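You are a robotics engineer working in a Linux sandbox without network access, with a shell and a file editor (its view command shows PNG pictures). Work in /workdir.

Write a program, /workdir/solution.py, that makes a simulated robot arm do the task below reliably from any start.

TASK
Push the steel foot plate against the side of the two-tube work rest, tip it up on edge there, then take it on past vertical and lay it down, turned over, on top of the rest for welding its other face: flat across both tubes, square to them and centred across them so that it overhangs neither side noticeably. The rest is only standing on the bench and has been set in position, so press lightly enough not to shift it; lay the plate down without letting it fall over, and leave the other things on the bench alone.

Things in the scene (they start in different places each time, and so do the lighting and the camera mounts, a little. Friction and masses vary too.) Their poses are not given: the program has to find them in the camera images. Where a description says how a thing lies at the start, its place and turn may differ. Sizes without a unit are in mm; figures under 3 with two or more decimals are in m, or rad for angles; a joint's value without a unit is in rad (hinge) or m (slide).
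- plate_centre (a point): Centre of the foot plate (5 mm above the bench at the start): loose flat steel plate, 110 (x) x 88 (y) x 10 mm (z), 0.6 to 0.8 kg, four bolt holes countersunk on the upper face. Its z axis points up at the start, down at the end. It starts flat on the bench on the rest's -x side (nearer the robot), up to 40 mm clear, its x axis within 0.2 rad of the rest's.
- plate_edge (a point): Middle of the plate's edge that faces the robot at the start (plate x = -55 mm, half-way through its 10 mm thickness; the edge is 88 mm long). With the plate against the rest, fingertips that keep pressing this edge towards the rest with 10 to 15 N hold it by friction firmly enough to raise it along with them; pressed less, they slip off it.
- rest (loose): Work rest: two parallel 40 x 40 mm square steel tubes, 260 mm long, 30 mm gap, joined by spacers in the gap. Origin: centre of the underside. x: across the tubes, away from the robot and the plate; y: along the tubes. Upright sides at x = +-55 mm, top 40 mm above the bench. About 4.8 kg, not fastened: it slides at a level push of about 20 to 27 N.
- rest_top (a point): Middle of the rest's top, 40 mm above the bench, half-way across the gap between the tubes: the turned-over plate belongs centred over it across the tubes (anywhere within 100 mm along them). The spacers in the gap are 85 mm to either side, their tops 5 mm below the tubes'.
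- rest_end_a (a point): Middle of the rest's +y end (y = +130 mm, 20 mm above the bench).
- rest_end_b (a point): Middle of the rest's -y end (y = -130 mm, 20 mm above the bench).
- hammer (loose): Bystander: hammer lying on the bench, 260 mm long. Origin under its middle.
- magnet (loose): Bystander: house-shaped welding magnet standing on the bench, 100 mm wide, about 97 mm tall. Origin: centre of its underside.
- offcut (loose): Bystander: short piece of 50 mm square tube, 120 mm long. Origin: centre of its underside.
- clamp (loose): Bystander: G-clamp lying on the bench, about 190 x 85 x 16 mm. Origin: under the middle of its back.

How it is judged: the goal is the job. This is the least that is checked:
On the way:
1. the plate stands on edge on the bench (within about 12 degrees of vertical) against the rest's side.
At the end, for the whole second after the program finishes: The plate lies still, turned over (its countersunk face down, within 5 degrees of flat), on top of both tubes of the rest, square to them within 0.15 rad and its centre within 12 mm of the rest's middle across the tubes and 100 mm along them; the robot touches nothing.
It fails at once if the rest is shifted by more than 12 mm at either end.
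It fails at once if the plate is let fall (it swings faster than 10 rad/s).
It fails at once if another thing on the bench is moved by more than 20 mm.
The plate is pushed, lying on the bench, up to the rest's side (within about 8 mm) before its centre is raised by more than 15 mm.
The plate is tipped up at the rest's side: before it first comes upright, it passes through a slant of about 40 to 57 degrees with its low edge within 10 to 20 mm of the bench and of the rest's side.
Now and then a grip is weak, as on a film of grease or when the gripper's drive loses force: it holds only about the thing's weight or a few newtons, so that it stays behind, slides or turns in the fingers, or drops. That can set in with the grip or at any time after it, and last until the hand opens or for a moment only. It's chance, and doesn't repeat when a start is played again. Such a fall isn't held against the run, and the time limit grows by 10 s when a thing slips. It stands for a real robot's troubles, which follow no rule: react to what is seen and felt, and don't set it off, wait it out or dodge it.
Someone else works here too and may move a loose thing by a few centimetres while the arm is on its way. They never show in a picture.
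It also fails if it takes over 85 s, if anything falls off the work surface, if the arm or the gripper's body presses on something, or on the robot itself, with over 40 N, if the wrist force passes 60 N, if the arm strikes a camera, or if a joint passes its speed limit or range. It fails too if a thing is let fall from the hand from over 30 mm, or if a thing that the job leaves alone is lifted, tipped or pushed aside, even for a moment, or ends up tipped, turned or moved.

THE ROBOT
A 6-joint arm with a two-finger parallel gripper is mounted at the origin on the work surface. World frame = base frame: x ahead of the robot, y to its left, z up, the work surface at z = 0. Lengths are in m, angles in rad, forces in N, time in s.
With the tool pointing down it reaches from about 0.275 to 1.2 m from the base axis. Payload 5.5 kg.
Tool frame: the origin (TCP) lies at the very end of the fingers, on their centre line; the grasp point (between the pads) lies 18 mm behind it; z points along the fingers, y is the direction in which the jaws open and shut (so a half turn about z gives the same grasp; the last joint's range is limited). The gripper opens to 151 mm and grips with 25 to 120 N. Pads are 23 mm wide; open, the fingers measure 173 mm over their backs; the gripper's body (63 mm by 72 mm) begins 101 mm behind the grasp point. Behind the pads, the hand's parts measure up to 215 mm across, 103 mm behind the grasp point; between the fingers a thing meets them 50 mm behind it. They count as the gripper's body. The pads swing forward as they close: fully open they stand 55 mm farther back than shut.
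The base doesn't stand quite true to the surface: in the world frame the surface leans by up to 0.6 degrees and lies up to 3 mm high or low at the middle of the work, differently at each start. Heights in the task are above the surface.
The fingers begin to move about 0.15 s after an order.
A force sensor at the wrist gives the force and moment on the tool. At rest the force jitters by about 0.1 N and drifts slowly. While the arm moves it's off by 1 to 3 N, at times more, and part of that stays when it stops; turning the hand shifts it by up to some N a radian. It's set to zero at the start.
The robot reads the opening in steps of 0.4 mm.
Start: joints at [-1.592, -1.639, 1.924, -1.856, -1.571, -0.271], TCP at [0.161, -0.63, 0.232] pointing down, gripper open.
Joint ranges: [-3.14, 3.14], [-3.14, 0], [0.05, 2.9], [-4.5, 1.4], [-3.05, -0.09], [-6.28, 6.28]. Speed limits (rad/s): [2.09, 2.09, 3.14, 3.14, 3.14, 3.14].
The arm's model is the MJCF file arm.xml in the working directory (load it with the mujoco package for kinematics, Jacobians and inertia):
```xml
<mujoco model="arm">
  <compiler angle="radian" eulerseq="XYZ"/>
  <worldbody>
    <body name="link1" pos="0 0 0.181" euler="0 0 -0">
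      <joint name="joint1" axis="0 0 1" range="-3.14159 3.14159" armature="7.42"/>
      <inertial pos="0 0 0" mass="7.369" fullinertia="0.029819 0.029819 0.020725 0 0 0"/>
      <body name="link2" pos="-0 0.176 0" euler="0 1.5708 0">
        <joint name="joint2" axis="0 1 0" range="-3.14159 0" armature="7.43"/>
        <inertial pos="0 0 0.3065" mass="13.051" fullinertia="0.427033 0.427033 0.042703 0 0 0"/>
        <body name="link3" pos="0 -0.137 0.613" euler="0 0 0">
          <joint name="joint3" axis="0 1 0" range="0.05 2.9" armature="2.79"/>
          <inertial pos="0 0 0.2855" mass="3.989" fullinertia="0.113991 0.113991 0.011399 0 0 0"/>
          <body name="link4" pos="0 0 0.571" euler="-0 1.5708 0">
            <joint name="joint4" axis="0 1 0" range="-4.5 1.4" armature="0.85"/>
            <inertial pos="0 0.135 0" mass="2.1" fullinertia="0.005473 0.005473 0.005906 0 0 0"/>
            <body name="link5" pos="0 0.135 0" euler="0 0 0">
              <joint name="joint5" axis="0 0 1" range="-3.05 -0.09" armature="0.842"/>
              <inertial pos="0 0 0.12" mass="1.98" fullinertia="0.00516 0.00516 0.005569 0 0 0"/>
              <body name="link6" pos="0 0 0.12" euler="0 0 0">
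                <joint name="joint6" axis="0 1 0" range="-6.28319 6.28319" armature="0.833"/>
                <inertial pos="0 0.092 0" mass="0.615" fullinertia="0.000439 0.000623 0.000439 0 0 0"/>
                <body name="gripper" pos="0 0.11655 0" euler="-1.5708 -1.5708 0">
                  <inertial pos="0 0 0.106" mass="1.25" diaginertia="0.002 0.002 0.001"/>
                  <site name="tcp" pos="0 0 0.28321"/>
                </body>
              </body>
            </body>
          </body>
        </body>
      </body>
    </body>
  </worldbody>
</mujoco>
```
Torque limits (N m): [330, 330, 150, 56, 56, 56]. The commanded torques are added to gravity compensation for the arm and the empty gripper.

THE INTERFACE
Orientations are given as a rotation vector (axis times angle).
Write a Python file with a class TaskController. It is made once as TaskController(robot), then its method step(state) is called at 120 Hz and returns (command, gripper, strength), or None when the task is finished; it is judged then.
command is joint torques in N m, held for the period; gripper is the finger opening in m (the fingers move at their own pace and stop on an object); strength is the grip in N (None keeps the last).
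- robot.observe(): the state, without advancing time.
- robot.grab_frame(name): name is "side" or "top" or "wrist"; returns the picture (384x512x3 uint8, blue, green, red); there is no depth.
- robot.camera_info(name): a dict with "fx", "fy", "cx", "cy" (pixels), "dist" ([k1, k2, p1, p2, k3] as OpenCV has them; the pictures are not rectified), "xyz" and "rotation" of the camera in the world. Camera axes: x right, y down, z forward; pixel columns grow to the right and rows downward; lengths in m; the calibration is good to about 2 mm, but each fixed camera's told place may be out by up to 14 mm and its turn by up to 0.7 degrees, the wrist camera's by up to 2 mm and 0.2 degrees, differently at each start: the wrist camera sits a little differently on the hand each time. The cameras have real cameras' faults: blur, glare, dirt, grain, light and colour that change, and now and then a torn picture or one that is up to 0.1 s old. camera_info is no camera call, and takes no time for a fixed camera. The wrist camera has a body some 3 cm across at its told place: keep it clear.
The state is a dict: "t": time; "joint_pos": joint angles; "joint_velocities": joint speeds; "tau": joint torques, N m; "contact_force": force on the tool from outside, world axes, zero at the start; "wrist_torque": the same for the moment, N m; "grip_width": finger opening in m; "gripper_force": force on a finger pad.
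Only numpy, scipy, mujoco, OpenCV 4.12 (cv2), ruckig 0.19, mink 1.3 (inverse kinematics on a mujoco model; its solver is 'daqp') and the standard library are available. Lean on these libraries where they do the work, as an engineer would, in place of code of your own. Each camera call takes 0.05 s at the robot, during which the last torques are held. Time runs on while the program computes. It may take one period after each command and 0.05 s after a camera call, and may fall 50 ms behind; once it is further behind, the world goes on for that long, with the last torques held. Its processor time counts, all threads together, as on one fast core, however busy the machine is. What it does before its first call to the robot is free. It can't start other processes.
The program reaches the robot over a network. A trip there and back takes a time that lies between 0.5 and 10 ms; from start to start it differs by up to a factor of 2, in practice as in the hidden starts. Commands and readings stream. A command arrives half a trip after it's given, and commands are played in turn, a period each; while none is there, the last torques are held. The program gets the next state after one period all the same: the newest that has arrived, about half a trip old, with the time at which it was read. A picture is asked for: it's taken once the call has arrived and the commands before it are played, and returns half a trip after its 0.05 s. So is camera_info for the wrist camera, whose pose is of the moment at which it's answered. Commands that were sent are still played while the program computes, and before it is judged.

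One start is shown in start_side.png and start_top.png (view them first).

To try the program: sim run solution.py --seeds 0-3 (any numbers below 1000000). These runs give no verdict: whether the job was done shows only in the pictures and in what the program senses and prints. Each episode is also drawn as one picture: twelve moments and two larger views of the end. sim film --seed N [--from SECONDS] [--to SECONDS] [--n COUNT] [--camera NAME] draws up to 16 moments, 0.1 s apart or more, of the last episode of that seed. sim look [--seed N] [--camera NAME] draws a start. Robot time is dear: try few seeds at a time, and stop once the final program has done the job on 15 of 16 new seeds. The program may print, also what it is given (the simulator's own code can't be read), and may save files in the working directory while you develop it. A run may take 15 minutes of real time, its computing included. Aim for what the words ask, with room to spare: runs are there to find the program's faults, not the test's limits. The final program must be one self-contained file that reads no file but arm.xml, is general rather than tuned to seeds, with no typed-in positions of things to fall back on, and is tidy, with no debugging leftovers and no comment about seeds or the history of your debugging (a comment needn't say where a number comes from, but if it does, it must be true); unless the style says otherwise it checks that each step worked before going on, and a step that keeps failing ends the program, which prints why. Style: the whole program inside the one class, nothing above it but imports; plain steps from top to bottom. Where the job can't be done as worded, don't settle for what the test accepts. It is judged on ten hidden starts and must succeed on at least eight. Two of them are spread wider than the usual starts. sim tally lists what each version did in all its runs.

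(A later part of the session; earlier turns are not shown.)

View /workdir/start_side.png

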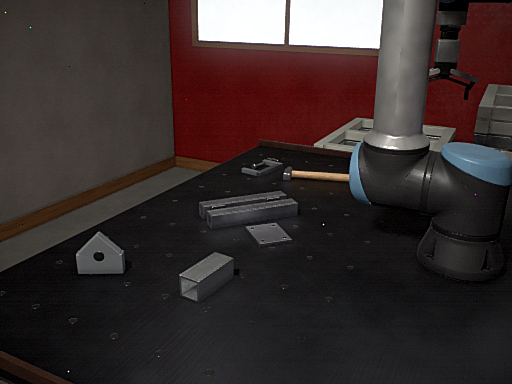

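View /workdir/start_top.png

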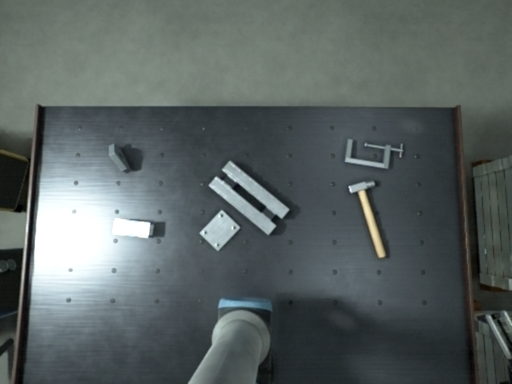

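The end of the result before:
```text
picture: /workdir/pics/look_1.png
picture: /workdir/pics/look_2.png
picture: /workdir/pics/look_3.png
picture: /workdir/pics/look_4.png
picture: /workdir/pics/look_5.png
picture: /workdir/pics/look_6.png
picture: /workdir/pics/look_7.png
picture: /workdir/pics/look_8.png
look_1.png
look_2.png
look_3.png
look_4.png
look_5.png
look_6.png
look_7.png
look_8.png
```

```bash
cd /workdir; python -c "
import cv2,numpy as np
im=[cv2.imread(f'pics/look_{i}.png') for i in range(1,9)]
print([i.shape for i in im])
cv2.imwrite('m.png',np.vstack([np.hstack(im[0:3]),np.hstack(im[3:6]),np.hstack(im[6:8]+[im[7]*0])]))"
```

View /workdir/m.png

```text
[(384, 512, 3), (384, 512, 3), (384, 512, 3), (384, 512, 3), (384, 512, 3), (384, 512, 3), (384, 512, 3), (384, 512, 3)]
```

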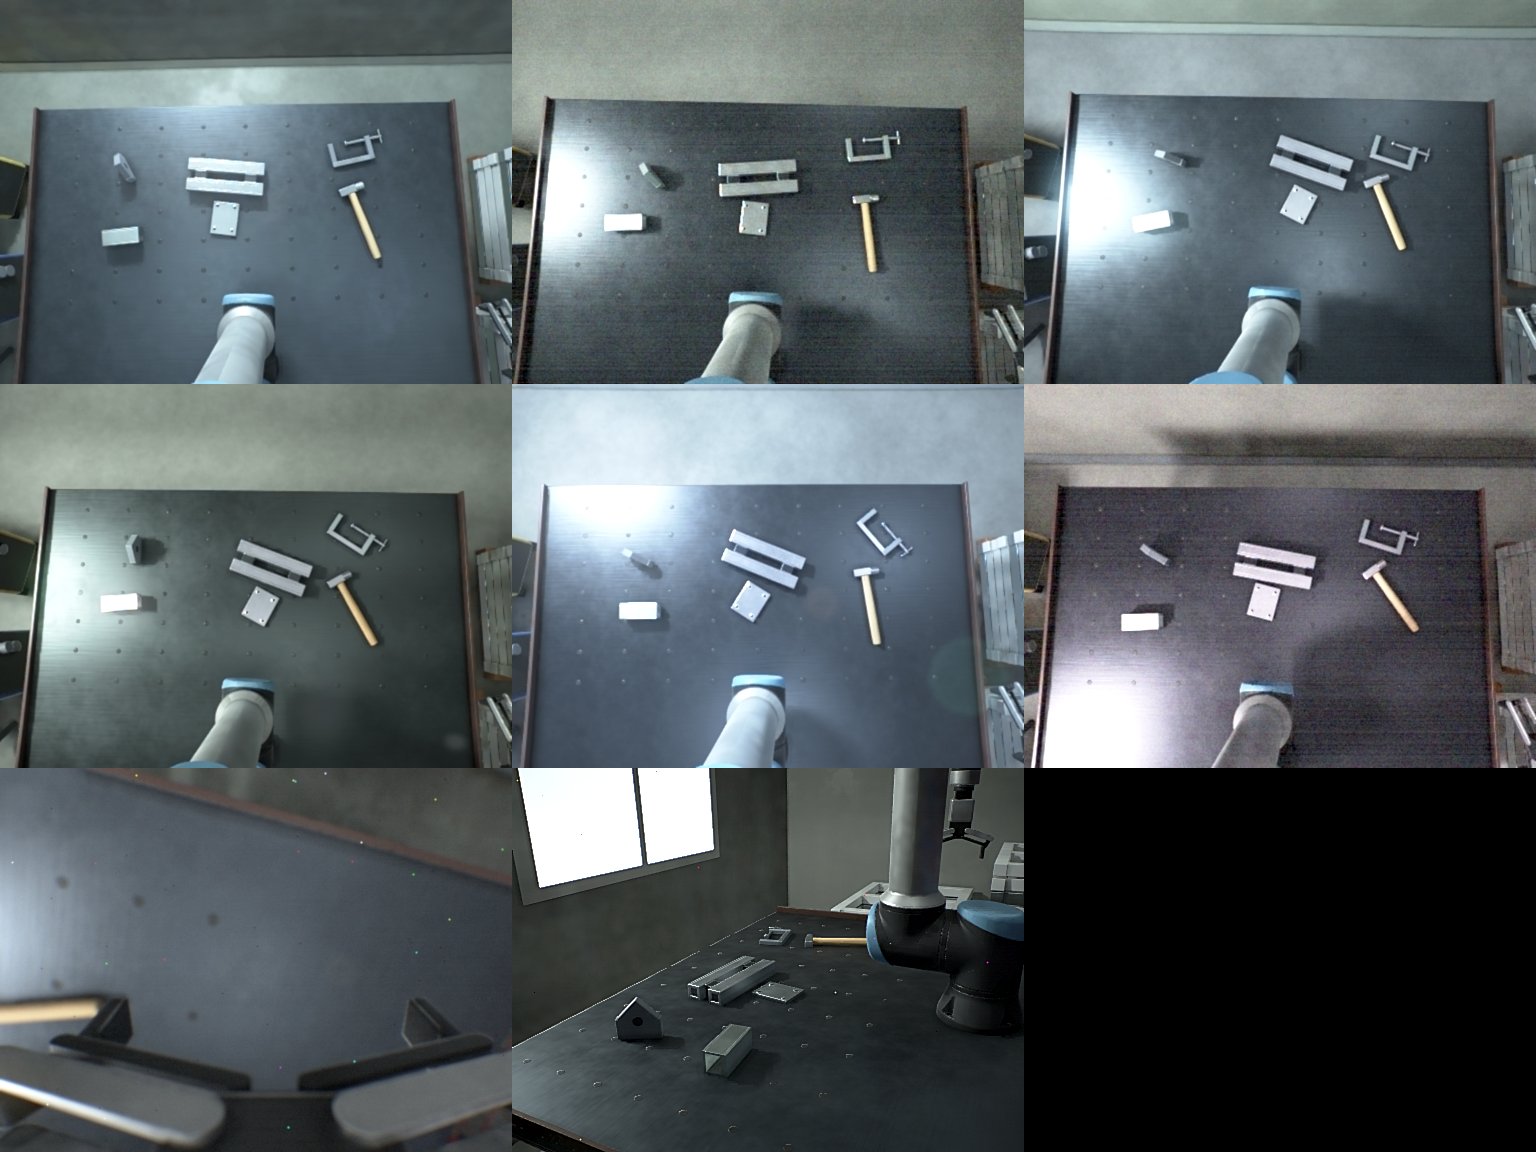

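```bash
mkdir -p /workdir/dev /workdir/data; cd /workdir; cat > dev/survey.py <<'E'
import numpy as np, mujoco, cv2, pickle, time
from scipy.spatial.transform import Rotation as Rot
class TaskController:
    def __init__(s, robot):
        s.m=mujoco.MjModel.from_xml_path('arm.xml'); s.d=mujoco.MjData(s.m); s.robot=robot
        s.log=[]; s.shots=[]; s.g=0.151; s.gen=s.run(); s.I=np.zeros(6); s.q=None
    def fk(s,q):
        s.d.qpos[:]=q; mujoco.mj_kinematics(s.m,s.d); mujoco.mj_comPos(s.m,s.d)
        J=np.zeros((6,6)); mujoco.mj_jacSite(s.m,s.d,J[:3],J[3:],0)
        return s.d.site_xpos[0].copy(), s.d.site_xmat[0].reshape(3,3).copy(), J
    def ik(s,p,R,q):
        q=q.copy()
        for i in range(200):
            p0,R0,J=s.fk(q); e=np.r_[p-p0,Rot.from_matrix(R@R0.T).as_rotvec()]
            dq=np.linalg.solve(J,e); q+=dq*min(1,.2/np.abs(dq).max())
            if np.abs(e).max()<1e-7: break
        return q
    def step(s,st):
        s.st=st
        if s.q is None: s.q=np.array(st['joint_pos']); s.v=np.zeros(6); s.a=np.zeros(6)
        try: next(s.gen)
        except StopIteration:
            pickle.dump((s.log,s.shots),open(f'/workdir/data/survey.pkl','wb')); return None
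        q=np.array(st['joint_pos']); v=np.array(st['joint_velocities'])
        s.d.qpos[:]=q; s.d.qvel[:]=0; mujoco.mj_forward(s.m,s.d); g=s.d.qfrc_bias.copy()
        s.d.qvel[:]=v; mujoco.mj_forward(s.m,s.d); M=np.zeros((6,6)); mujoco.mj_fullM(s.m,s.d,M) if False else None
        s.I+=(s.q-q)/120
        acc=s.a+300*(s.q-q)+30*(s.v-v)+900*s.I
        t=np.zeros(6); mujoco.mj_mulM(s.m,s.d,t,acc); t+=s.d.qfrc_bias-g
        s.log.append(dict(st,qr=s.q.copy(),vr=s.v.copy(),ar=s.a.copy(),cmd=t.copy()))
        return t,s.g,40
    def move(s,q1,T):
        q0=s.q.copy(); n=int(T*120)
        for i in range(1,n+1):
            u=i/n; s.q=q0+(q1-q0)*(10*u**3-15*u**4+6*u**5); s.v=(q1-q0)*30*u*u*(1-u)**2/T; s.a=(q1-q0)*(60*u-180*u*u+120*u**3)/T/T
            yield
        for i in range(40): yield
    def shot(s,n):
        im=s.robot.grab_frame(n); c=s.robot.camera_info(n); s.shots.append((n,im,c,np.array(s.st['joint_pos']))); return c
    def run(s):
        np.set_printoptions(precision=4,suppress=True)
        print(s.st)
        for n in ('top','side','wrist'):
            c=s.shot(n); print(n,c); yield
        p,R,J=s.fk(s.q); Rc=Rot.from_rotvec(c['rotation']).as_matrix()
        print(R); off=R.T@(np.array(c['xyz'])-p); print('cam in tool',off,R.T@Rc)
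        sx=-np.sign(off[0])
        R1=np.array([[sx,0,0],[0,-sx,0],[0,0,-1.]])
        q=s.q.copy(); q[0]=-0.3
        q=s.ik(np.array([.52,0,.22]),R1,q); print(q)
        yield from s.move(q,3); s.shot('wrist'); yield; s.shot('side'); yield; s.shot('top')
        s.g=0
        yield from s.move(s.ik(np.array([.52,0,.10]),R1,s.q),2); s.shot('wrist'); yield; s.shot('side')
        yield from s.move(s.ik(np.array([.42,0,.10]),R1,s.q),2); s.shot('wrist')
        yield from s.move(s.ik(np.array([.46,0,.13]),R1,s.q),3); s.shot('wrist')
E
sim run dev/survey.py --seeds 1
```

```text
seed 1: ran (13.33 s)
  peaks (forces smoothed over 0.04 s; joint_speed as a share of its limit): {'wrist_N': 1.22, 'joint_speed': 0.61}
  printed:
    {'t': 0.0, 'joint_pos': array([-1.592 , -1.6383,  1.9252, -1.856 , -1.5708, -0.271 ]), 'joint_velocities': array([-0.0005,  0.0005, -0.0023, -0.0001,  0.0029,  0.0022]), 'tau': array([  0.3732, -40.5571, -47.1595,  -4.5223,   0.03  ,   0.0039]), 'contact_force': array([0., 0., 0.]), 'wrist_torque': array([0.0071, 0.0047, 0.0027]), 'gripper_force': 0.0, 'grip_width': 0.150875}
    top {'fx': 351.8186666666667, 'fy': 351.8186666666667, 'cx': 255.5, 'cy': 191.5, 'dist': array([-0.05,  0.06,  0.  ,  0.  ,  0.  ]), 'xyz': array([ 0.4296, -0.0206,  1.2076]), 'rotation': array([-2.1354,  2.1792, -0.1204])}
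    side {'fx': 488.384, 'fy': 488.15999999999997, 'cx': 255.15866666666668, 'cy': 190.46533333333335, 'dist': array([0., 0., 0., 0., 0.]), 'xyz': array([-0.0335,  1.1535,  0.5272]), 'rotation': array([-0.5422,  2.3033, -1.6151])}
    wrist {'fx': 345.92, 'fy': 345.76, 'cx': 256.3, 'cy': 191.82, 'dist': array([-0.028 ,  0.0185,  0.    ,  0.    ,  0.    ]), 'xyz': array([ 0.1921, -0.7193,  0.4536]), 'rotation': array([ 0.38  , -3.0247, -0.5418])}
    [[ 0.2472 -0.969   0.    ]
     [-0.969  -0.2472  0.0016]
     [-0.0016 -0.0004 -1.    ]]
    cam in tool [ 0.0948 -0.0083 -0.2226] [[ 0.0004 -0.9383 -0.3458]
     [ 1.     -0.0002  0.0018]
     [-0.0017 -0.3458  0.9383]]
    [-0.3412 -1.8719  2.1317 -1.8306 -1.5708  2.8004]
seed 1 drawn, picture: /workdir/pics/film_1_1.png
1 run
```

```bash
cd /workdir; python -c "
import cv2,numpy as np,pickle
L,S=pickle.load(open('data/survey.pkl','rb'))
im=[s[1] for s in S[3:]]
im+= [im[0]*0]*2
cv2.imwrite('m.png',np.vstack([np.hstack(im[0:3]),np.hstack(im[3:6]),np.hstack(im[6:9])]))
"; python -c "import matplotlib; print(matplotlib.__version__)"
```

View /workdir/m.png

View /workdir/pics/film_1_1.png

```text
Traceback (most recent call last):
  File "<string>", line 1, in <module>
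    import matplotlib; print(matplotlib.__version__)
    ^^^^^^^^^^^^^^^^^
ModuleNotFoundError: No module named 'matplotlib'
```

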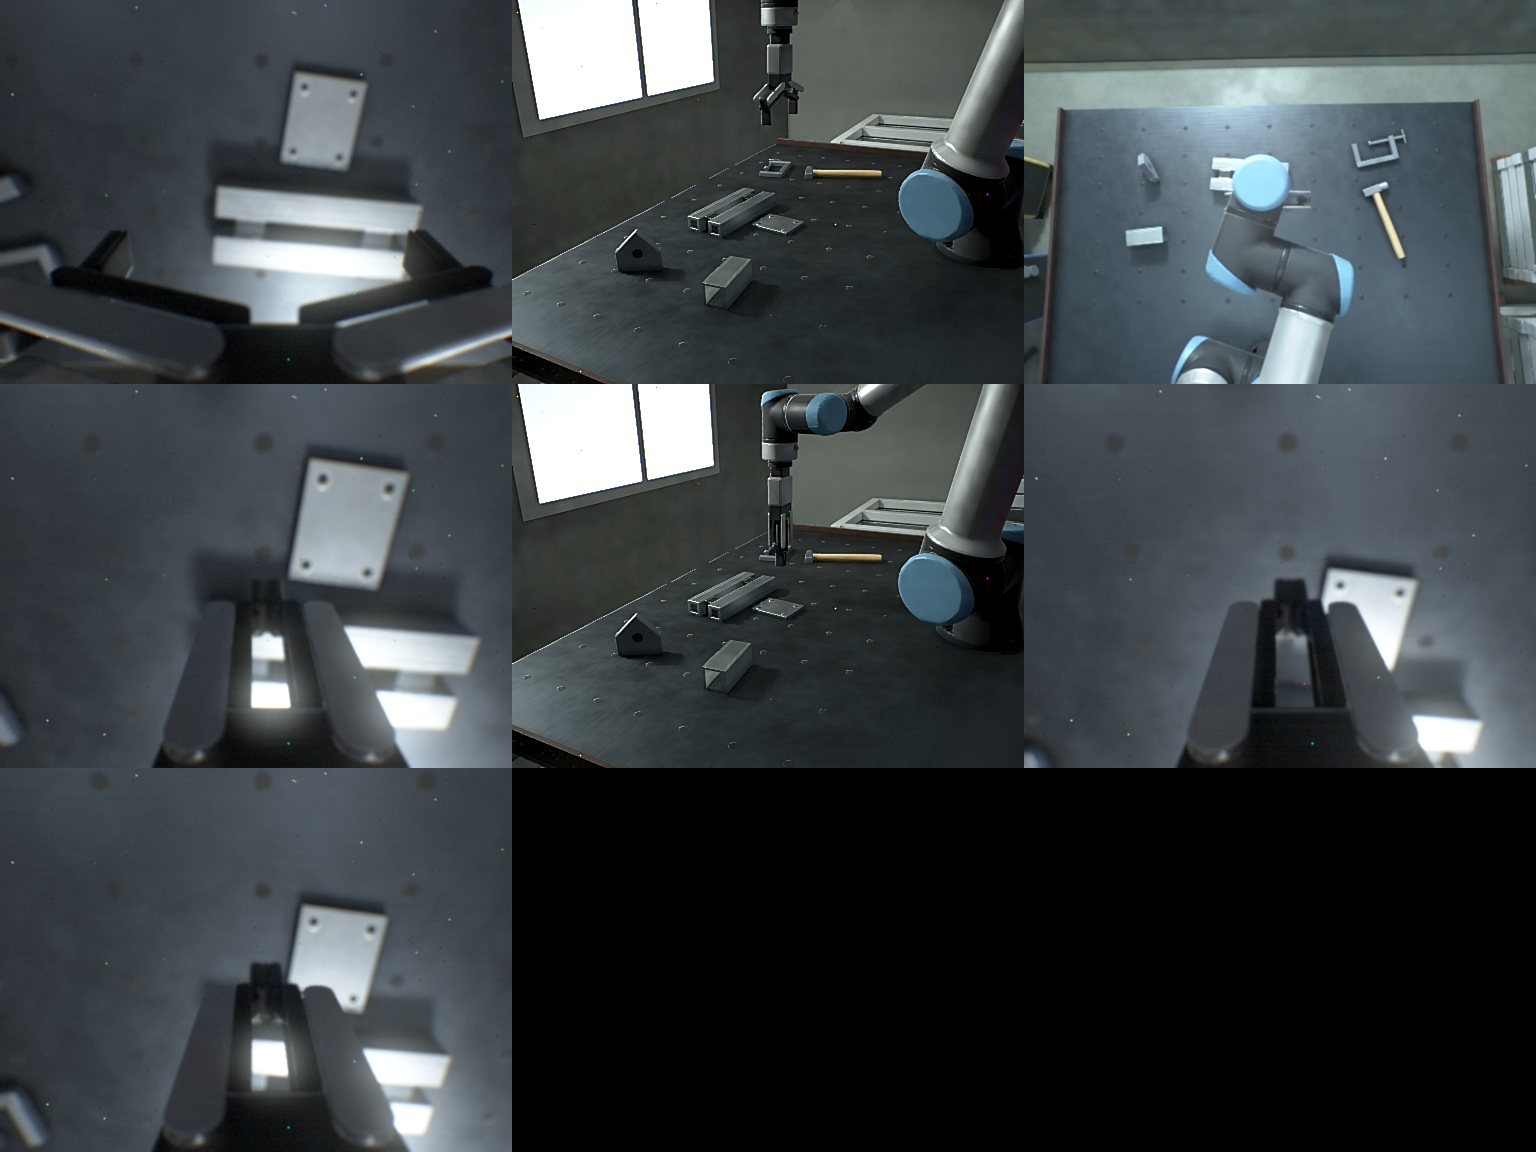

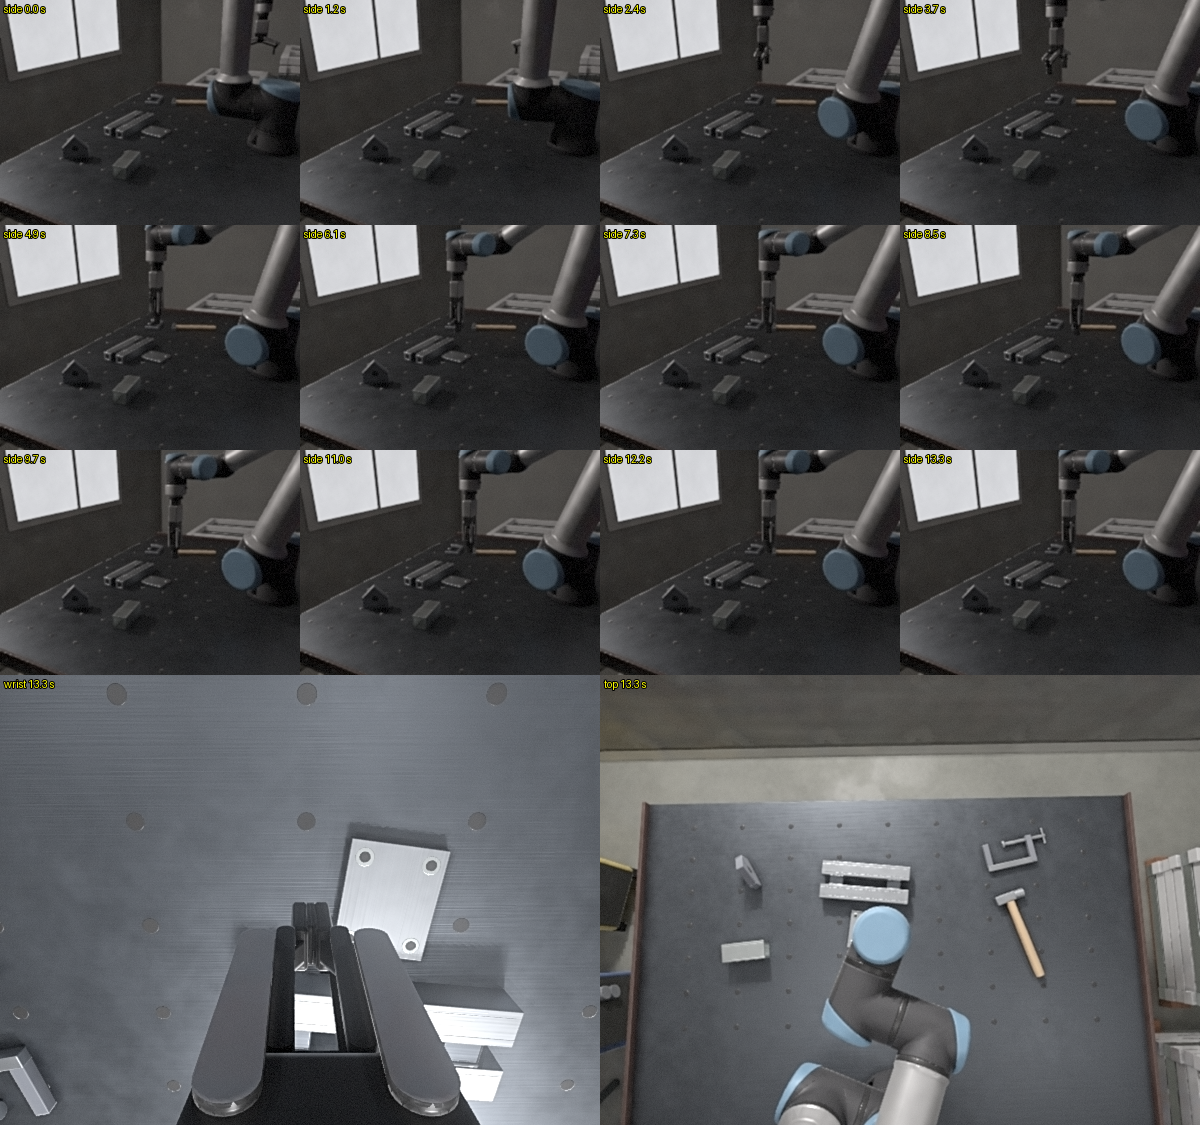

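```bash
cd /workdir; cat > dev/plot.py <<'E'
import cv2,numpy as np
C=[(0,0,220),(0,150,0),(220,0,0),(0,160,200),(180,0,180),(160,160,0),(0,0,0)]
def plot(t,rows,fn='p.png',W=1400,H=190,marks=()):
    out=[]
    for name,Y in rows:
        Y=np.asarray(Y,float).reshape(len(t),-1); im=np.full((H,W,3),255,np.uint8)
        lo,hi=np.nanmin(Y),np.nanmax(Y); hi+=1e-9
        X=lambda t_:(60+(np.asarray(t_)-t[0])/(t[-1]-t[0])*(W-70))
        fy=lambda y:H-15-(y-lo)/(hi-lo)*(H-30)
        st=10**np.floor(np.log10((hi-lo)/2)); st*= 1 if (hi-lo)/st<8 else 2 if (hi-lo)/st<14 else 5
        for y in np.arange(np.ceil(lo/st)*st,hi,st):
            cv2.line(im,(60,int(fy(y))),(W,int(fy(y))),(225,)*3); cv2.putText(im,f'{y:.3g}' if abs(y)>1e-9 else '0',(2,int(fy(y))+4),0,.4,(0,0,0))
        ts=1 if t[-1]-t[0]<30 else 2
        for x in np.arange(np.ceil(t[0]),t[-1],ts):
            cv2.line(im,(int(X(x)),0),(int(X(x)),H),(225,)*3); cv2.putText(im,f'{x:.0f}',(int(X(x)),H-2),0,.4,(0,0,0))
        for k in range(Y.shape[1]):
            ok=np.isfinite(Y[:,k]); cv2.polylines(im,[np.int32(np.c_[X(t),fy(Y[:,k])][ok]*8)],False,C[k%7],1,cv2.LINE_AA,3)
        cv2.putText(im,name,(65,12),0,.5,(0,0,0)); out.append(im)
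    cv2.imwrite(fn,np.vstack(out))
E
python -c "
import sys; sys.path.insert(0,'dev')
from plot import *
import pickle,mujoco
L,S=pickle.load(open('data/survey.pkl','rb'))
g=lambda k:np.array([l[k] for l in L])
t=g('t'); print(np.unique(np.round(np.diff(t),4),return_counts=True))
plot(t,[('err',(g('qr')-g('joint_pos'))*1e3),('v',g('joint_velocities')),('dv',g('joint_velocities')-g('vr')),('cmd',g('cmd')),('F',g('contact_force')),('w',g('grip_width'))])
m=mujoco.MjModel.from_xml_path('arm.xml');d=mujoco.MjData(m)
r=[]
for l in L:
    d.qpos[:]=l['joint_pos'];d.qvel[:]=0;mujoco.mj_forward(m,d);a=np.zeros(6);mujoco.mj_mulM(m,d,a,l['ar']);r.append(l['cmd']-a)
r=np.array(r);v=g('vr')
for j in range(6):
    ok=abs(v[:,j])>.02
    if ok.sum()>10: print(j,np.linalg.lstsq(np.c_[np.sign(v[ok,j]),v[ok,j],np.ones(ok.sum())],r[ok,j],rcond=None)[0])
print(g('joint_pos')[-20:].std(0),g('joint_velocities')[-20:].std(0))
"
```

View /workdir/p.png

```text
(array([0.0083, 0.0084, 0.0667, 0.075 ]), array([905, 451,   2,   7]))
0 [0.08058936 4.1733106  0.04959517]
1 [ 0.10748961  4.19734722 -0.12856869]
2 [-0.02128634  3.00483273  0.04027476]
3 [0.0035689  0.55146548 0.00209259]
5 [0.00725384 0.53065959 0.00757139]
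[1.42161207e-05 1.06079768e-05 2.39951987e-05 1.05417999e-05
 1.59332308e-05 3.77047966e-05] [0.00129427 0.00122776 0.00225601 0.00142093 0.00092907 0.00145484]
```

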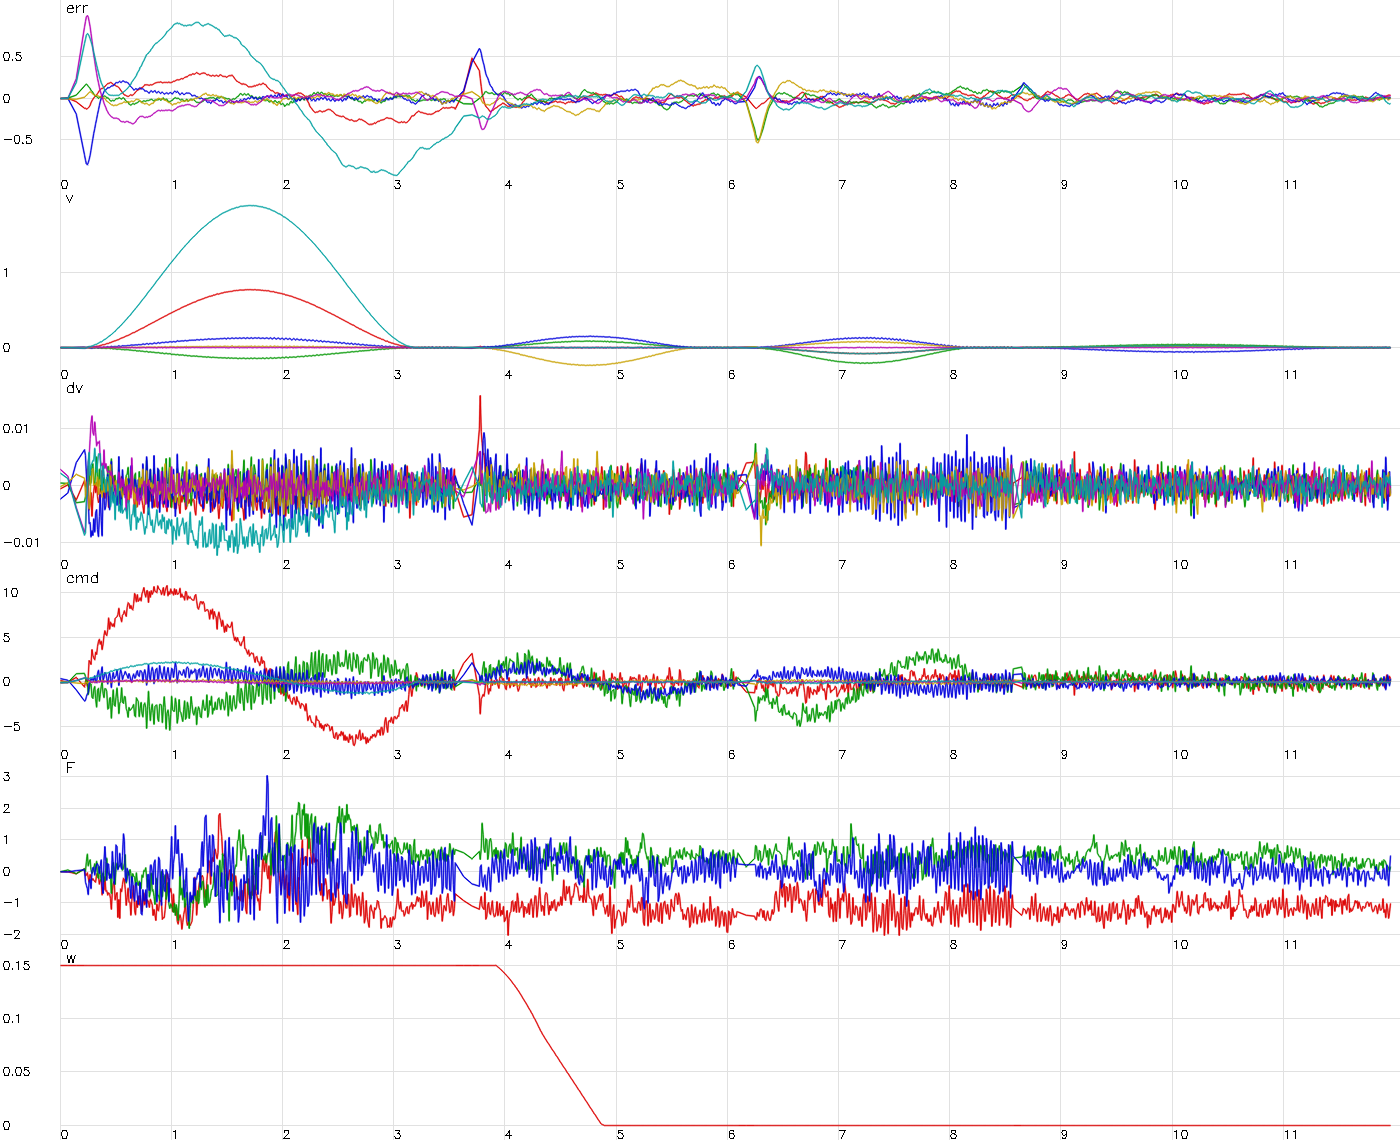

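```bash
cd /workdir; cat > dev/rect.py <<'E'
import cv2,numpy as np,pickle
from scipy.spatial.transform import Rotation as Rot
L,S=pickle.load(open('data/survey.pkl','rb'))
def rect(s,z,x0=.42,y0=-.12,n=640,res=.0005):
    _,im,c,q=s
    X,Y=np.meshgrid(x0+res*np.arange(n),y0+res*np.arange(n+100),indexing='ij')
    P=np.stack([X,Y,0*X+z],-1).reshape(-1,3); R=Rot.from_rotvec(c['rotation']).as_matrix()
    uv=cv2.projectPoints((P-c['xyz'])@R,np.zeros(3),np.zeros(3),np.array([[c['fx'],0,c['cx']],[0,c['fy'],c['cy']],[0,0,1]]),c['dist'])[0].reshape(n,-1,2).astype('f4')
    return cv2.remap(im,uv,None,cv2.INTER_CUBIC)
cv2.imwrite('m.png',np.vstack([np.hstack([rect(S[3],.04),rect(S[6],.01)]),np.hstack([rect(S[0],.04),rect(S[3],.01)])]))
g=lambda k:np.array([l[k] for l in L])
v=(g('joint_velocities')-g('vr'))[750:1006]
f=np.abs(np.fft.rfft(v*np.hanning(256)[:,None],axis=0)); print(np.round(f[:128].reshape(16,8,6).mean(1)*1e3).T)
E
python dev/rect.py
```

View /workdir/m.png

```text
[[ 8. 13. 23. 16. 11. 13. 17. 14. 15. 13. 10. 10.  8.  9. 10. 16.]
 [11.  9. 11. 18. 17.  9. 10. 17. 16. 15. 12. 12. 12.  6.  6.  8.]
 [ 8. 11. 15. 20. 16.  6. 11. 43. 75. 10. 14. 13. 12.  9.  6.  9.]
 [11.  8. 20. 11. 20. 10. 14. 28. 40. 15. 11. 10. 11. 13. 14.  8.]
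 [11. 17. 16. 20. 16. 13. 13. 17. 19. 16. 11.  7. 10. 10. 10. 11.]
 [ 8. 11. 16. 17. 18. 17. 18. 11. 18.  7. 15. 10. 12.  8. 16.  5.]]
```

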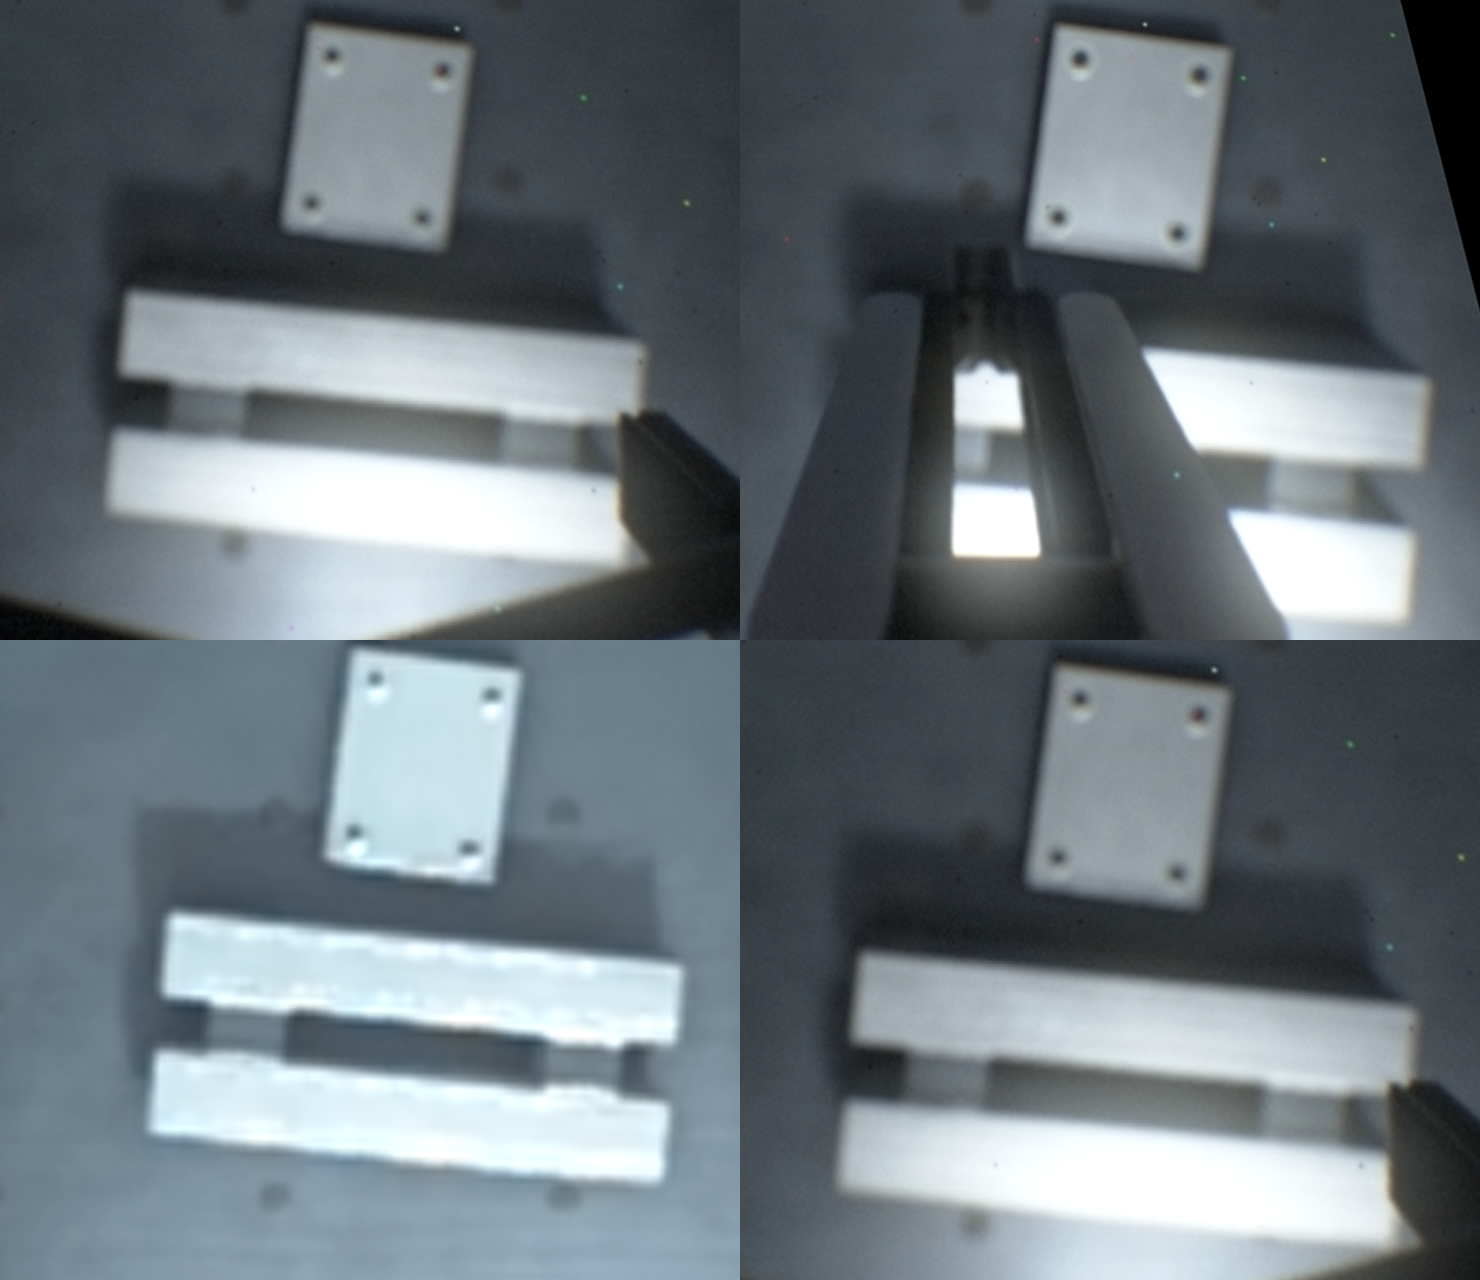

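```bash
cd /workdir; cat > solution.py <<'E'
import cv2
import mujoco
import numpy as np
from scipy.linalg import eigh
from scipy.optimize import minimize
from scipy.spatial.transform import Rotation


class TaskController:
    DT = 1 / 120
    LENGTH, WIDTH, THICK, WEIGHT = 0.110, 0.088, 0.010, 6.9
    SIDE, TOP, GAP, END = 0.055, 0.040, 0.015, 0.130
    OPEN, PAD, LINK = 0.151, 0.0115, 0.080
    JOINT_DRAG = np.array([4.2, 4.2, 3.0, 0.55, 0.55, 0.55])
    FIRM = (2200.0, 2200.0, 2200.0)

    def __init__(self, robot):
        cv2.setNumThreads(1)
        self.model = mujoco.MjModel.from_xml_path("arm.xml")
        self.data = mujoco.MjData(self.model)
        self.robot = robot
        self.goal = None
        self.opening, self.strength = self.OPEN, 40.0
        self.stiffness = np.diag(self.FIRM)
        self.press = np.zeros(3)
        self.load = np.zeros(3)
        self.speed_error = np.zeros(6)
        self.last_twist = np.zeros(6)
        self.coasting = False
        self.rest = np.eye(4)
        self.camera_shift = np.zeros(3)
        self.script = self.job()

    def step(self, state):
        self.state = state
        self.data.qpos[:] = state["joint_pos"]
        mujoco.mj_fwdPosition(self.model, self.data)
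        self.hand = np.eye(4)
        self.hand[:3, :3] = self.data.site_xmat[0].reshape(3, 3)
        self.hand[:3, 3] = self.data.site_xpos[0]
        if self.goal is None:
            self.goal = self.hand.copy()
        previous = self.goal.copy()
        try:
            next(self.script)
        except StopIteration:
            return None
        except RuntimeError as reason:
            print("Stopped:", reason)
            return None
        return self.torques(previous), self.opening, self.strength

    def job(self):
        yield from self.find_rest()
        yield from self.look()
        yield from self.push_to_rest()
        yield from self.look()
        yield from self.tip_up()
        yield from self.look()
        yield from self.lay_down()
        yield from self.look()

    def find_rest(self):
        view = yield from self.picture("top")
        grid = self.grid((0.3, 0.9, 0.008), (-0.4, 0.4, 0.008), (-1.4, 1.4, 0.08))
        pose = lambda p: self.frame(p[..., 0], p[..., 1], self.TOP, p[..., 2])
        best, score = self.fit(view, self.rest_outline, pose, grid, 0.008, 0.004)
        print("top", best, score)
        self.rest = self.frame(best[0], best[1], 0, best[2])
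        start, end = self.goal.copy(), self.lookout()
        (r0, a0), (r1, a1) = [(np.hypot(*m[:2, 3]), np.arctan2(m[1, 3], m[0, 3])) for m in (start, end)]
        spin = (np.arctan2(end[1, 0], end[0, 0]) - np.arctan2(start[1, 0], start[0, 0])) % (2 * np.pi) - 2 * np.pi

        def swing(u):
            pose = self.frame(yaw=u * spin) @ start
            r, a = r0 + u * (r1 - r0), a0 + u * (a1 - a0)
            pose[:3, 3] = r * np.cos(a), r * np.sin(a), start[2, 3] + u * (end[2, 3] - start[2, 3])
            return pose

        yield from self.follow(swing, 1.875 * (abs(spin) + abs(a1 - a0)) / 2.2)

    def lookout(self):
        return self.rest @ self.frame(-0.05, 0, 0.21) @ self.tips(self.OPEN, 0) @ self.frame(z=-0.053)

    def look(self):
        self.opening = self.OPEN
        yield from self.move(self.lookout())
        yield from self.wait(0.25)
        view = yield from self.picture("wrist")
        grid = self.grid((-0.06, 0.06, 0.005), (-0.06, 0.06, 0.005), (-0.3, 0.3, 0.04))
        pose = lambda p: self.rest @ self.frame(p[..., 0], p[..., 1], self.TOP, p[..., 2])
        best, score = self.fit(view, self.rest_outline, pose, grid, 0.005, 0.002)
        self.rest = self.rest @ self.frame(best[0], best[1], 0, best[2])
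        print("rest", best, score)
        if getattr(self, "tipped", False):
            return
        grid = self.grid((-0.22, -0.10, 0.004), (-0.12, 0.12, 0.004), (-0.48, 0.48, 0.06))
        pose = lambda p: self.rest @ self.frame(p[..., 0], p[..., 1], self.THICK, p[..., 2])
        best, score = self.fit(view, self.plate_outline, pose, grid, 0.004, 0.002)
        print("plate", best, score)
        self.plate = self.frame(best[0], best[1], self.THICK / 2, best[2])

    def reach_edge(self, opening, height):
        self.opening = opening
        edge = (self.plate @ self.frame(-self.LENGTH / 2))[:3, 3]
        behind = edge[0] - self.PAD - 0.010 - abs(self.plate[1, 0]) * 0.04
        yield from self.move(self.rest @ self.frame(behind, edge[1], 0.018) @ self.tips(opening, 0))
        touched = yield from self.feel(-self.rest[:3, 2], 0.028, 4.0)
        bench = (self.hand @ np.linalg.inv(self.tips(opening, 0)))[2, 3]
        print("bench", touched, bench)
        self.rest[2, 3] = bench
        yield from self.move(self.rest @ self.frame(behind, edge[1], height) @ self.tips(opening, 0))
        return True

    def push_to_rest(self):
        yield from self.reach_edge(0.04, 0.004)
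        self.set_stiffness(self.rest, 1500, 400, 2200)
        reach = -self.SIDE - self.LENGTH - self.PAD - self.local(self.hand)[0]
        touched = yield from self.feel(self.rest[:3, 0], reach + 0.02, 10.0)
        yield from self.wait(0.2)
        print("pushed", touched, self.local(self.hand), self.load)
        yield from self.relax()
        yield from self.move(self.frame(*(-0.008 * self.rest[:3, 0])) @ self.goal)
        yield from self.move(self.frame(z=0.02) @ self.goal)

    def tip_up(self):
        grip_height, force = 0.005, 12.5
        yield from self.reach_edge(0.0, grip_height)
        touched = yield from self.feel(self.rest[:3, 0], 0.03, 9.0, 0.015)
        yield from self.wait(0.2)
        x, y, z = self.local(self.hand)
        error = x + self.PAD + self.LENGTH + self.SIDE
        print("edge", touched, x, y, z, error, self.load)
        self.camera_shift += error * self.rest[:3, 0]
        self.rest = self.rest @ self.frame(error)

        def arc(u):
            tilt = u * np.pi / 2
            plate = self.rest @ self.frame(-self.SIDE - self.THICK * np.sin(tilt), y, 0, 0, tilt)
            self.set_stiffness(plate, 400, 1200, 2200)
            self.press = plate[:3, :3] @ [force, 0, 0.55 * self.WEIGHT * np.cos(tilt) * min(1, u / 0.005)]
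            point = (np.linalg.inv(self.rest) @ plate @ [-self.LENGTH, 0, grip_height, 1])[:3]
            return self.rest @ self.frame(*point) @ self.frame(-self.PAD) @ self.tips(0, 0)

        self.goal = arc(0)
        self.jump = True
        yield from self.wait(0.3)
        yield from self.follow(arc, 5.0)
        yield from self.wait(0.3)
        x, y, z = self.local(self.hand)
        print("up", x, y, z, self.load)
        self.rest[2, 3] += z - self.LENGTH
        yield from self.relax()
        yield from self.move(self.frame(z=0.03) @ self.goal)
        self.plate = self.frame(-self.SIDE - self.THICK / 2, y, self.LENGTH / 2, 0, np.pi / 2)
        self.tipped = True

    def lay_down(self):
        lean, slope, depth, clear = np.radians(-33), np.pi / 2, 0.004, 0.003
        angle = lean + slope
        # Hand's pose in the frame of the plate, taken as it will lie in the end.
        drop = self.THICK / 2 + depth - self.PAD * np.sin(angle)
        hold = self.frame(-0.006, 0, -drop) @ self.tips(self.WIDTH, angle)
        plate = self.rest @ self.plate @ self.frame(pitch=np.pi)
        self.opening = self.WIDTH + 0.024
        yield from self.move(plate @ hold @ self.frame(z=-0.08))
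        yield from self.move(plate @ hold)
        self.set_stiffness(self.rest, 1500, 400, 1500)
        self.opening, self.strength = self.WIDTH - 0.02, 80.0
        yield from self.wait(1.0)
        print("grip", self.state["grip_width"], self.state["gripper_force"], self.load, self.local(self.hand))
        y0 = self.plate[1, 3]

        def roll(u):
            tilt = slope * (1 - u)
            below = self.TOP * (1 - self.ease(min(1, u / 0.75))) - 0.004 * max(0, 1 - 4 * u)
            return (self.rest @ self.frame(-self.SIDE, y0 * (1 - u), self.TOP, 0, -tilt)
                    @ self.frame(self.LENGTH / 2 - below, 0, self.THICK / 2 + clear) @ hold)

        self.set_stiffness(self.rest, 1200, 1200, 1200)
        self.press = np.array([0, 0, self.WEIGHT])
        yield from self.move(roll(0))
        yield from self.wait(0.3)
        print("lifted", self.load)
        yield from self.follow(roll, 3.5)
        print("over", self.load)
        touched = yield from self.feel(-self.rest[:3, 2], 0.02, 3.0, 0.012)
        yield from self.wait(0.3)
        print("down", touched, self.load, self.local(self.hand @ np.linalg.inv(hold)))
        yield from self.relax()
        self.opening = self.WIDTH + 0.024
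        yield from self.wait(0.6)
        yield from self.move(self.frame(z=0.06) @ self.goal)

    # ------------------------------------------------------------------ motion

    def torques(self, previous):
        jac = np.zeros((6, 6))
        mujoco.mj_jacSite(self.model, self.data, jac[:3], jac[3:], 0)
        speeds = np.asarray(self.state["joint_velocities"])
        twist = self.difference(self.goal, previous) / self.DT
        if getattr(self, "jump", False):
            twist, self.last_twist, self.jump = np.zeros(6), np.zeros(6), False
        accel = np.clip((twist - self.last_twist) / self.DT, -3, 3)
        self.last_twist = twist
        mobility = np.zeros((6, 6))
        mujoco.mj_solveM(self.model, self.data, mobility, jac)
        inertia = np.linalg.inv(jac @ mobility.T)
        spring = np.diag([0, 0, 0, 300.0, 300.0, 130.0])
        spring[:3, :3] = self.stiffness
        squares, modes = eigh(spring, inertia)
        damper = inertia @ modes @ np.diag(1.5 * np.sqrt(squares)) @ modes.T @ inertia
        self.speed_error += 0.6 * (twist - jac @ speeds - self.speed_error)
        wrench = spring @ self.difference(self.goal, self.hand) + damper @ self.speed_error
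        wrench[:3] += self.press
        self.load += 0.2 * (wrench[:3] - self.load)
        self.squares = squares
        if self.coasting:
            return np.zeros(6)
        return jac.T @ (wrench + inertia @ accel) + self.JOINT_DRAG * speeds

    def set_stiffness(self, axes, *values):
        self.stiffness = axes[:3, :3] @ np.diag(values) @ axes[:3, :3].T

    def relax(self):
        press, start = self.press, self.goal.copy()
        shift = self.hand[:3, 3] - start[:3, 3]

        def unload(u):
            self.press = (1 - u) * press
            return self.frame(*(u * shift)) @ start

        yield from self.follow(unload, 0.3)
        self.stiffness = np.diag(self.FIRM)

    def wait(self, seconds):
        for _ in range(round(seconds / self.DT)):
            yield

    def follow(self, path, seconds):
        count = round(seconds / self.DT)
        for tick in range(1, count + 1):
            self.goal = path(self.ease(tick / count))
            yield

    def move(self, end):
        start = self.goal.copy()
        change = self.difference(end, start)

        def line(u):
            pose = np.eye(4)
            pose[:3, :3] = Rotation.from_rotvec(u * change[3:]).as_matrix() @ start[:3, :3]
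            pose[:3, 3] = start[:3, 3] + u * change[:3]
            return pose

        way = np.linalg.norm(change[:3]) + 0.25 * np.linalg.norm(change[3:])
        yield from self.follow(line, 0.2 + 2.3 * np.sqrt(way))

    def feel(self, direction, reach, force, speed=0.02):
        now, gone = 0.0, 0.0
        while gone < reach:
            now = min(speed, now + 0.15 * self.DT)
            gone += now * self.DT
            self.goal = self.frame(*(direction * now * self.DT)) @ self.goal
            yield
            if self.load @ direction > force:
                return True
        return False

    # ------------------------------------------------------------------ vision

    def picture(self, name):
        self.coasting = True
        yield
        info = self.robot.camera_info(name)
        frames = [cv2.cvtColor(self.robot.grab_frame(name), cv2.COLOR_BGR2GRAY) for _ in range(3)]
        self.coasting = False
        lens = np.array([[info["fx"], 0, info["cx"]], [0, info["fy"], info["cy"]], [0, 0, 1]])
        grey = cv2.undistort(np.median(frames, axis=0).astype(np.float32), lens, np.asarray(info["dist"]))
        axes = Rotation.from_rotvec(info["rotation"]).as_matrix()
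        place = np.asarray(info["xyz"]) + self.camera_shift
        return cv2.GaussianBlur(grey, (0, 0), 0.8), lens @ np.c_[axes.T, -axes.T @ place]

    def sample(self, view, poses, points):
        grey, projection = view
        rays = (projection @ poses).astype(np.float32)[:, :, [0, 1, 3]]
        points = np.c_[points, np.ones(len(points))].T.astype(np.float32)
        u, v, w = (rays[:, row] @ points for row in range(3))
        return cv2.remap(grey, u / w, v / w, cv2.INTER_LINEAR, borderMode=cv2.BORDER_REPLICATE)

    def contrast(self, view, poses, points, normals, span):
        change = self.sample(view, poses, points - span * normals) - self.sample(view, poses, points + span * normals)
        return change / (change * change + 36) ** 0.25

    def rest_outline(self, view, poses, span):
        points = [(x, y) for x in (-self.SIDE, -self.GAP, self.GAP, self.SIDE) for y in np.linspace(-0.12, 0.12, 9)]
        normals = np.repeat([(-1, 0), (1, 0), (-1, 0), (1, 0)], 9, axis=0).tolist()
        points += [(x, y * self.END) for x in (-0.045, -0.035, -0.025, 0.025, 0.035, 0.045) for y in (-1, 1)]
        normals += [(0, -1), (0, 1)] * 6
        return self.contrast(view, poses, np.array(points), np.array(normals), span).mean(axis=1)

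    def plate_outline(self, view, poses, span):
        along = np.linspace(-0.42, 0.42, 8)
        points = [(s * self.LENGTH / 2, t * self.WIDTH) for s in (-1, 1) for t in along]
        points += [(t * self.LENGTH, s * self.WIDTH / 2) for s in (-1, 1) for t in along]
        normals = np.repeat([(-1, 0), (1, 0), (0, -1), (0, 1)], 8, axis=0)
        return self.contrast(view, poses, np.array(points), normals, span).mean(axis=1)

    def fit(self, view, outline, pose, grid, coarse, fine):
        scores = np.concatenate([outline(view, pose(part), coarse) for part in np.array_split(grid, len(grid) // 2000 + 1)])
        start = grid[np.argmax(scores)]
        simplex = np.vstack([start, start + np.diag([coarse / 2, coarse / 2, 0.03])])
        result = minimize(lambda p: -outline(view, pose(p[None]), fine)[0], start, method="Nelder-Mead",
                          options={"initial_simplex": simplex, "xatol": 2e-4, "fatol": 0.01})
        return result.x, -result.fun

    # ---------------------------------------------------------------- geometry

    def tips(self, opening, lean):
        setback = self.LINK - np.sqrt(self.LINK ** 2 - (opening / 2) ** 2)
        return self.frame(pitch=np.pi + lean) @ self.frame(z=setback)

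    def local(self, pose):
        return np.linalg.solve(self.rest, pose[:, 3])[:3]

    @staticmethod
    def frame(x=0.0, y=0.0, z=0.0, yaw=0.0, pitch=0.0):
        pose = np.zeros(np.broadcast(x, y, z, yaw, pitch).shape + (4, 4))
        cy, sy, cp, sp = np.cos(yaw), np.sin(yaw), np.cos(pitch), np.sin(pitch)
        for row, values in enumerate([(cy * cp, -sy, cy * sp, x), (sy * cp, cy, sy * sp, y), (-sp, 0, cp, z), (0, 0, 0, 1)]):
            for column, value in enumerate(values):
                pose[..., row, column] = value
        return pose

    @staticmethod
    def difference(a, b):
        return np.r_[a[:3, 3] - b[:3, 3], Rotation.from_matrix(a[:3, :3] @ b[:3, :3].T).as_rotvec()]

    @staticmethod
    def grid(*ranges):
        axes = [np.arange(low, high + step / 2, step) for low, high, step in ranges]
        return np.stack(np.meshgrid(*axes), axis=-1).reshape(-1, len(axes))

    @staticmethod
    def ease(u):
        return u ** 3 * (10 - 15 * u + 6 * u * u)
E
cat > dev/hook.py <<'E'


import pickle, os, glob, time
Base = TaskController
class Spy:
    def __init__(s, r, o): s.r=r; s.o=o
    def grab_frame(s,n):
        im=s.r.grab_frame(n); s.o.frames.append((n,s.o.state['t'],im)); return im
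    def camera_info(s,n):
        c=s.r.camera_info(n); s.o.infos.append((n,s.o.state['t'],c,s.o.rest.copy(),s.o.camera_shift.copy())); return c
class TaskController(Base):
    def __init__(s, robot):
        np.set_printoptions(precision=4,suppress=True,linewidth=150)
        s.log=[]; s.frames=[]; s.infos=[]; s.saved=0
        s.name='/workdir/data/run%03d.pkl'%len(glob.glob('/workdir/data/run*.pkl'))
        try:
            while True:
                try: os.close(os.open(s.name,os.O_CREAT|os.O_EXCL)); break
                except FileExistsError: s.name='/workdir/data/run%03d.pkl'%(int(s.name[-7:-4])+1)
        except OSError: pass
        print(s.name)
        super().__init__(Spy(robot,s))
    def step(s, st):
        t0=time.process_time()
        out=super().step(st)
        s.log.append(dict(st,goal=s.goal.copy(),hand=s.hand.copy(),load=s.load.copy(),rest=s.rest.copy(),cpu=time.process_time()-t0,opening=s.opening))
        if out is None or len(s.infos)>s.saved and not s.coasting:
            s.saved=len(s.infos); pickle.dump((s.log,s.frames,s.infos),open(s.name,'wb'))
        return out
E
cat > dev/fake.py <<'E'
# arm-only dry run with the survey pictures, to catch coding errors before using robot time
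import sys,pickle,numpy as np,mujoco,time
sys.path.insert(0,'/workdir'); import solution
np.set_printoptions(precision=4,suppress=True)
L,S=pickle.load(open('data/survey.pkl','rb'))
class R:
    def grab_frame(s,n): return S[0 if n=='top' else 3][1]
    def camera_info(s,n): return S[0 if n=='top' else 3][2]
c=solution.TaskController(R()); m=mujoco.MjModel.from_xml_path('arm.xml'); m.opt.gravity[:]=0; m.opt.timestep=1/600; m.dof_damping[:]=c.JOINT_DRAG
d=mujoco.MjData(m); d.qpos[:]=L[0]['joint_pos']; Q=[];V=[];buf=[np.zeros(6)]*2;E=[];W=[];T=[]
while True:
    t0=time.time()
    o=c.step(dict(t=d.time,joint_pos=d.qpos.copy(),joint_velocities=d.qvel.copy(),grip_width=c.opening,gripper_force=0,contact_force=np.zeros(3)))
    T.append(time.time()-t0)
    if o is None: break
    buf.append(o[0]); d.qfrc_applied[:]=buf.pop(0); mujoco.mj_step(m,d,5); Q.append(d.qpos.copy());V.append(d.qvel.copy());E.append(c.difference(c.goal,c.hand));W.append(np.sqrt(c.squares))
print(d.time,np.min(Q,0),np.max(Q,0),np.abs(V).max(0),np.abs(E).max(0),np.max(W,0),np.median(T),np.sort(T)[-7:],sep='\n')
E
python dev/fake.py
```

```text
top [ 0.6244  0.0875 -0.098 ] 9.412032127380371
rest [ 0.0115 -0.0199 -0.005 ] 6.963942050933838
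plate [-0.1409 -0.0073 -0.0318] 7.1632795333862305
bench False -0.009712127215579826
pushed False [-0.1559 -0.0054  0.0014] [ 0.4878 -0.0739 -0.1884]
rest [0.0046 0.0021 0.0041] 6.562458515167236
plate [-0.1447 -0.007  -0.0366] 6.743160247802734
bench True 0.01224621986965041
edge True -0.21001713063473734 -0.006971061650080271 0.011483491771536902 -0.03351713063473733 [-22.9638   5.4237  -9.9067]
up -0.07152856608194628 -0.006983311704209904 0.0788068850514339 [ 0.163   0.0549 -0.101 ]
rest [ 0.0045 -0.0001 -0.0011] 5.681394577026367
grip 0.06799999999999999 0 [284.0074 258.3266 203.9012] [-0.3348  0.0371 -0.0298]
lifted [121.2548 106.5478 -39.139 ]
over [ 0.8297  0.0066 -0.342 ]
down False [ 0.0252 -0.0031 -0.0589] [0.     0.     0.0337]
rest [-0.0001  0.0011  0.004 ] 5.678173542022705
35.308333333317464
[-1.592  -3.1644  1.4939 -3.3395 -1.6142 -0.271 ]
[-0.1082 -0.8975  2.928  -1.1184 -0.9563  3.1492]
[ 1.3543  4.9516  8.1424 34.4045  4.886   4.8757]
[0.5124 0.1336 0.5694 0.3153 1.0579 0.158 ]
[ 4.6801  6.6169 11.7205 18.3346 27.1309 31.6212]
0.0001842975616455078
[0.0014 0.0019 0.0198 0.0222 0.0458 0.0465 0.223 ]
```

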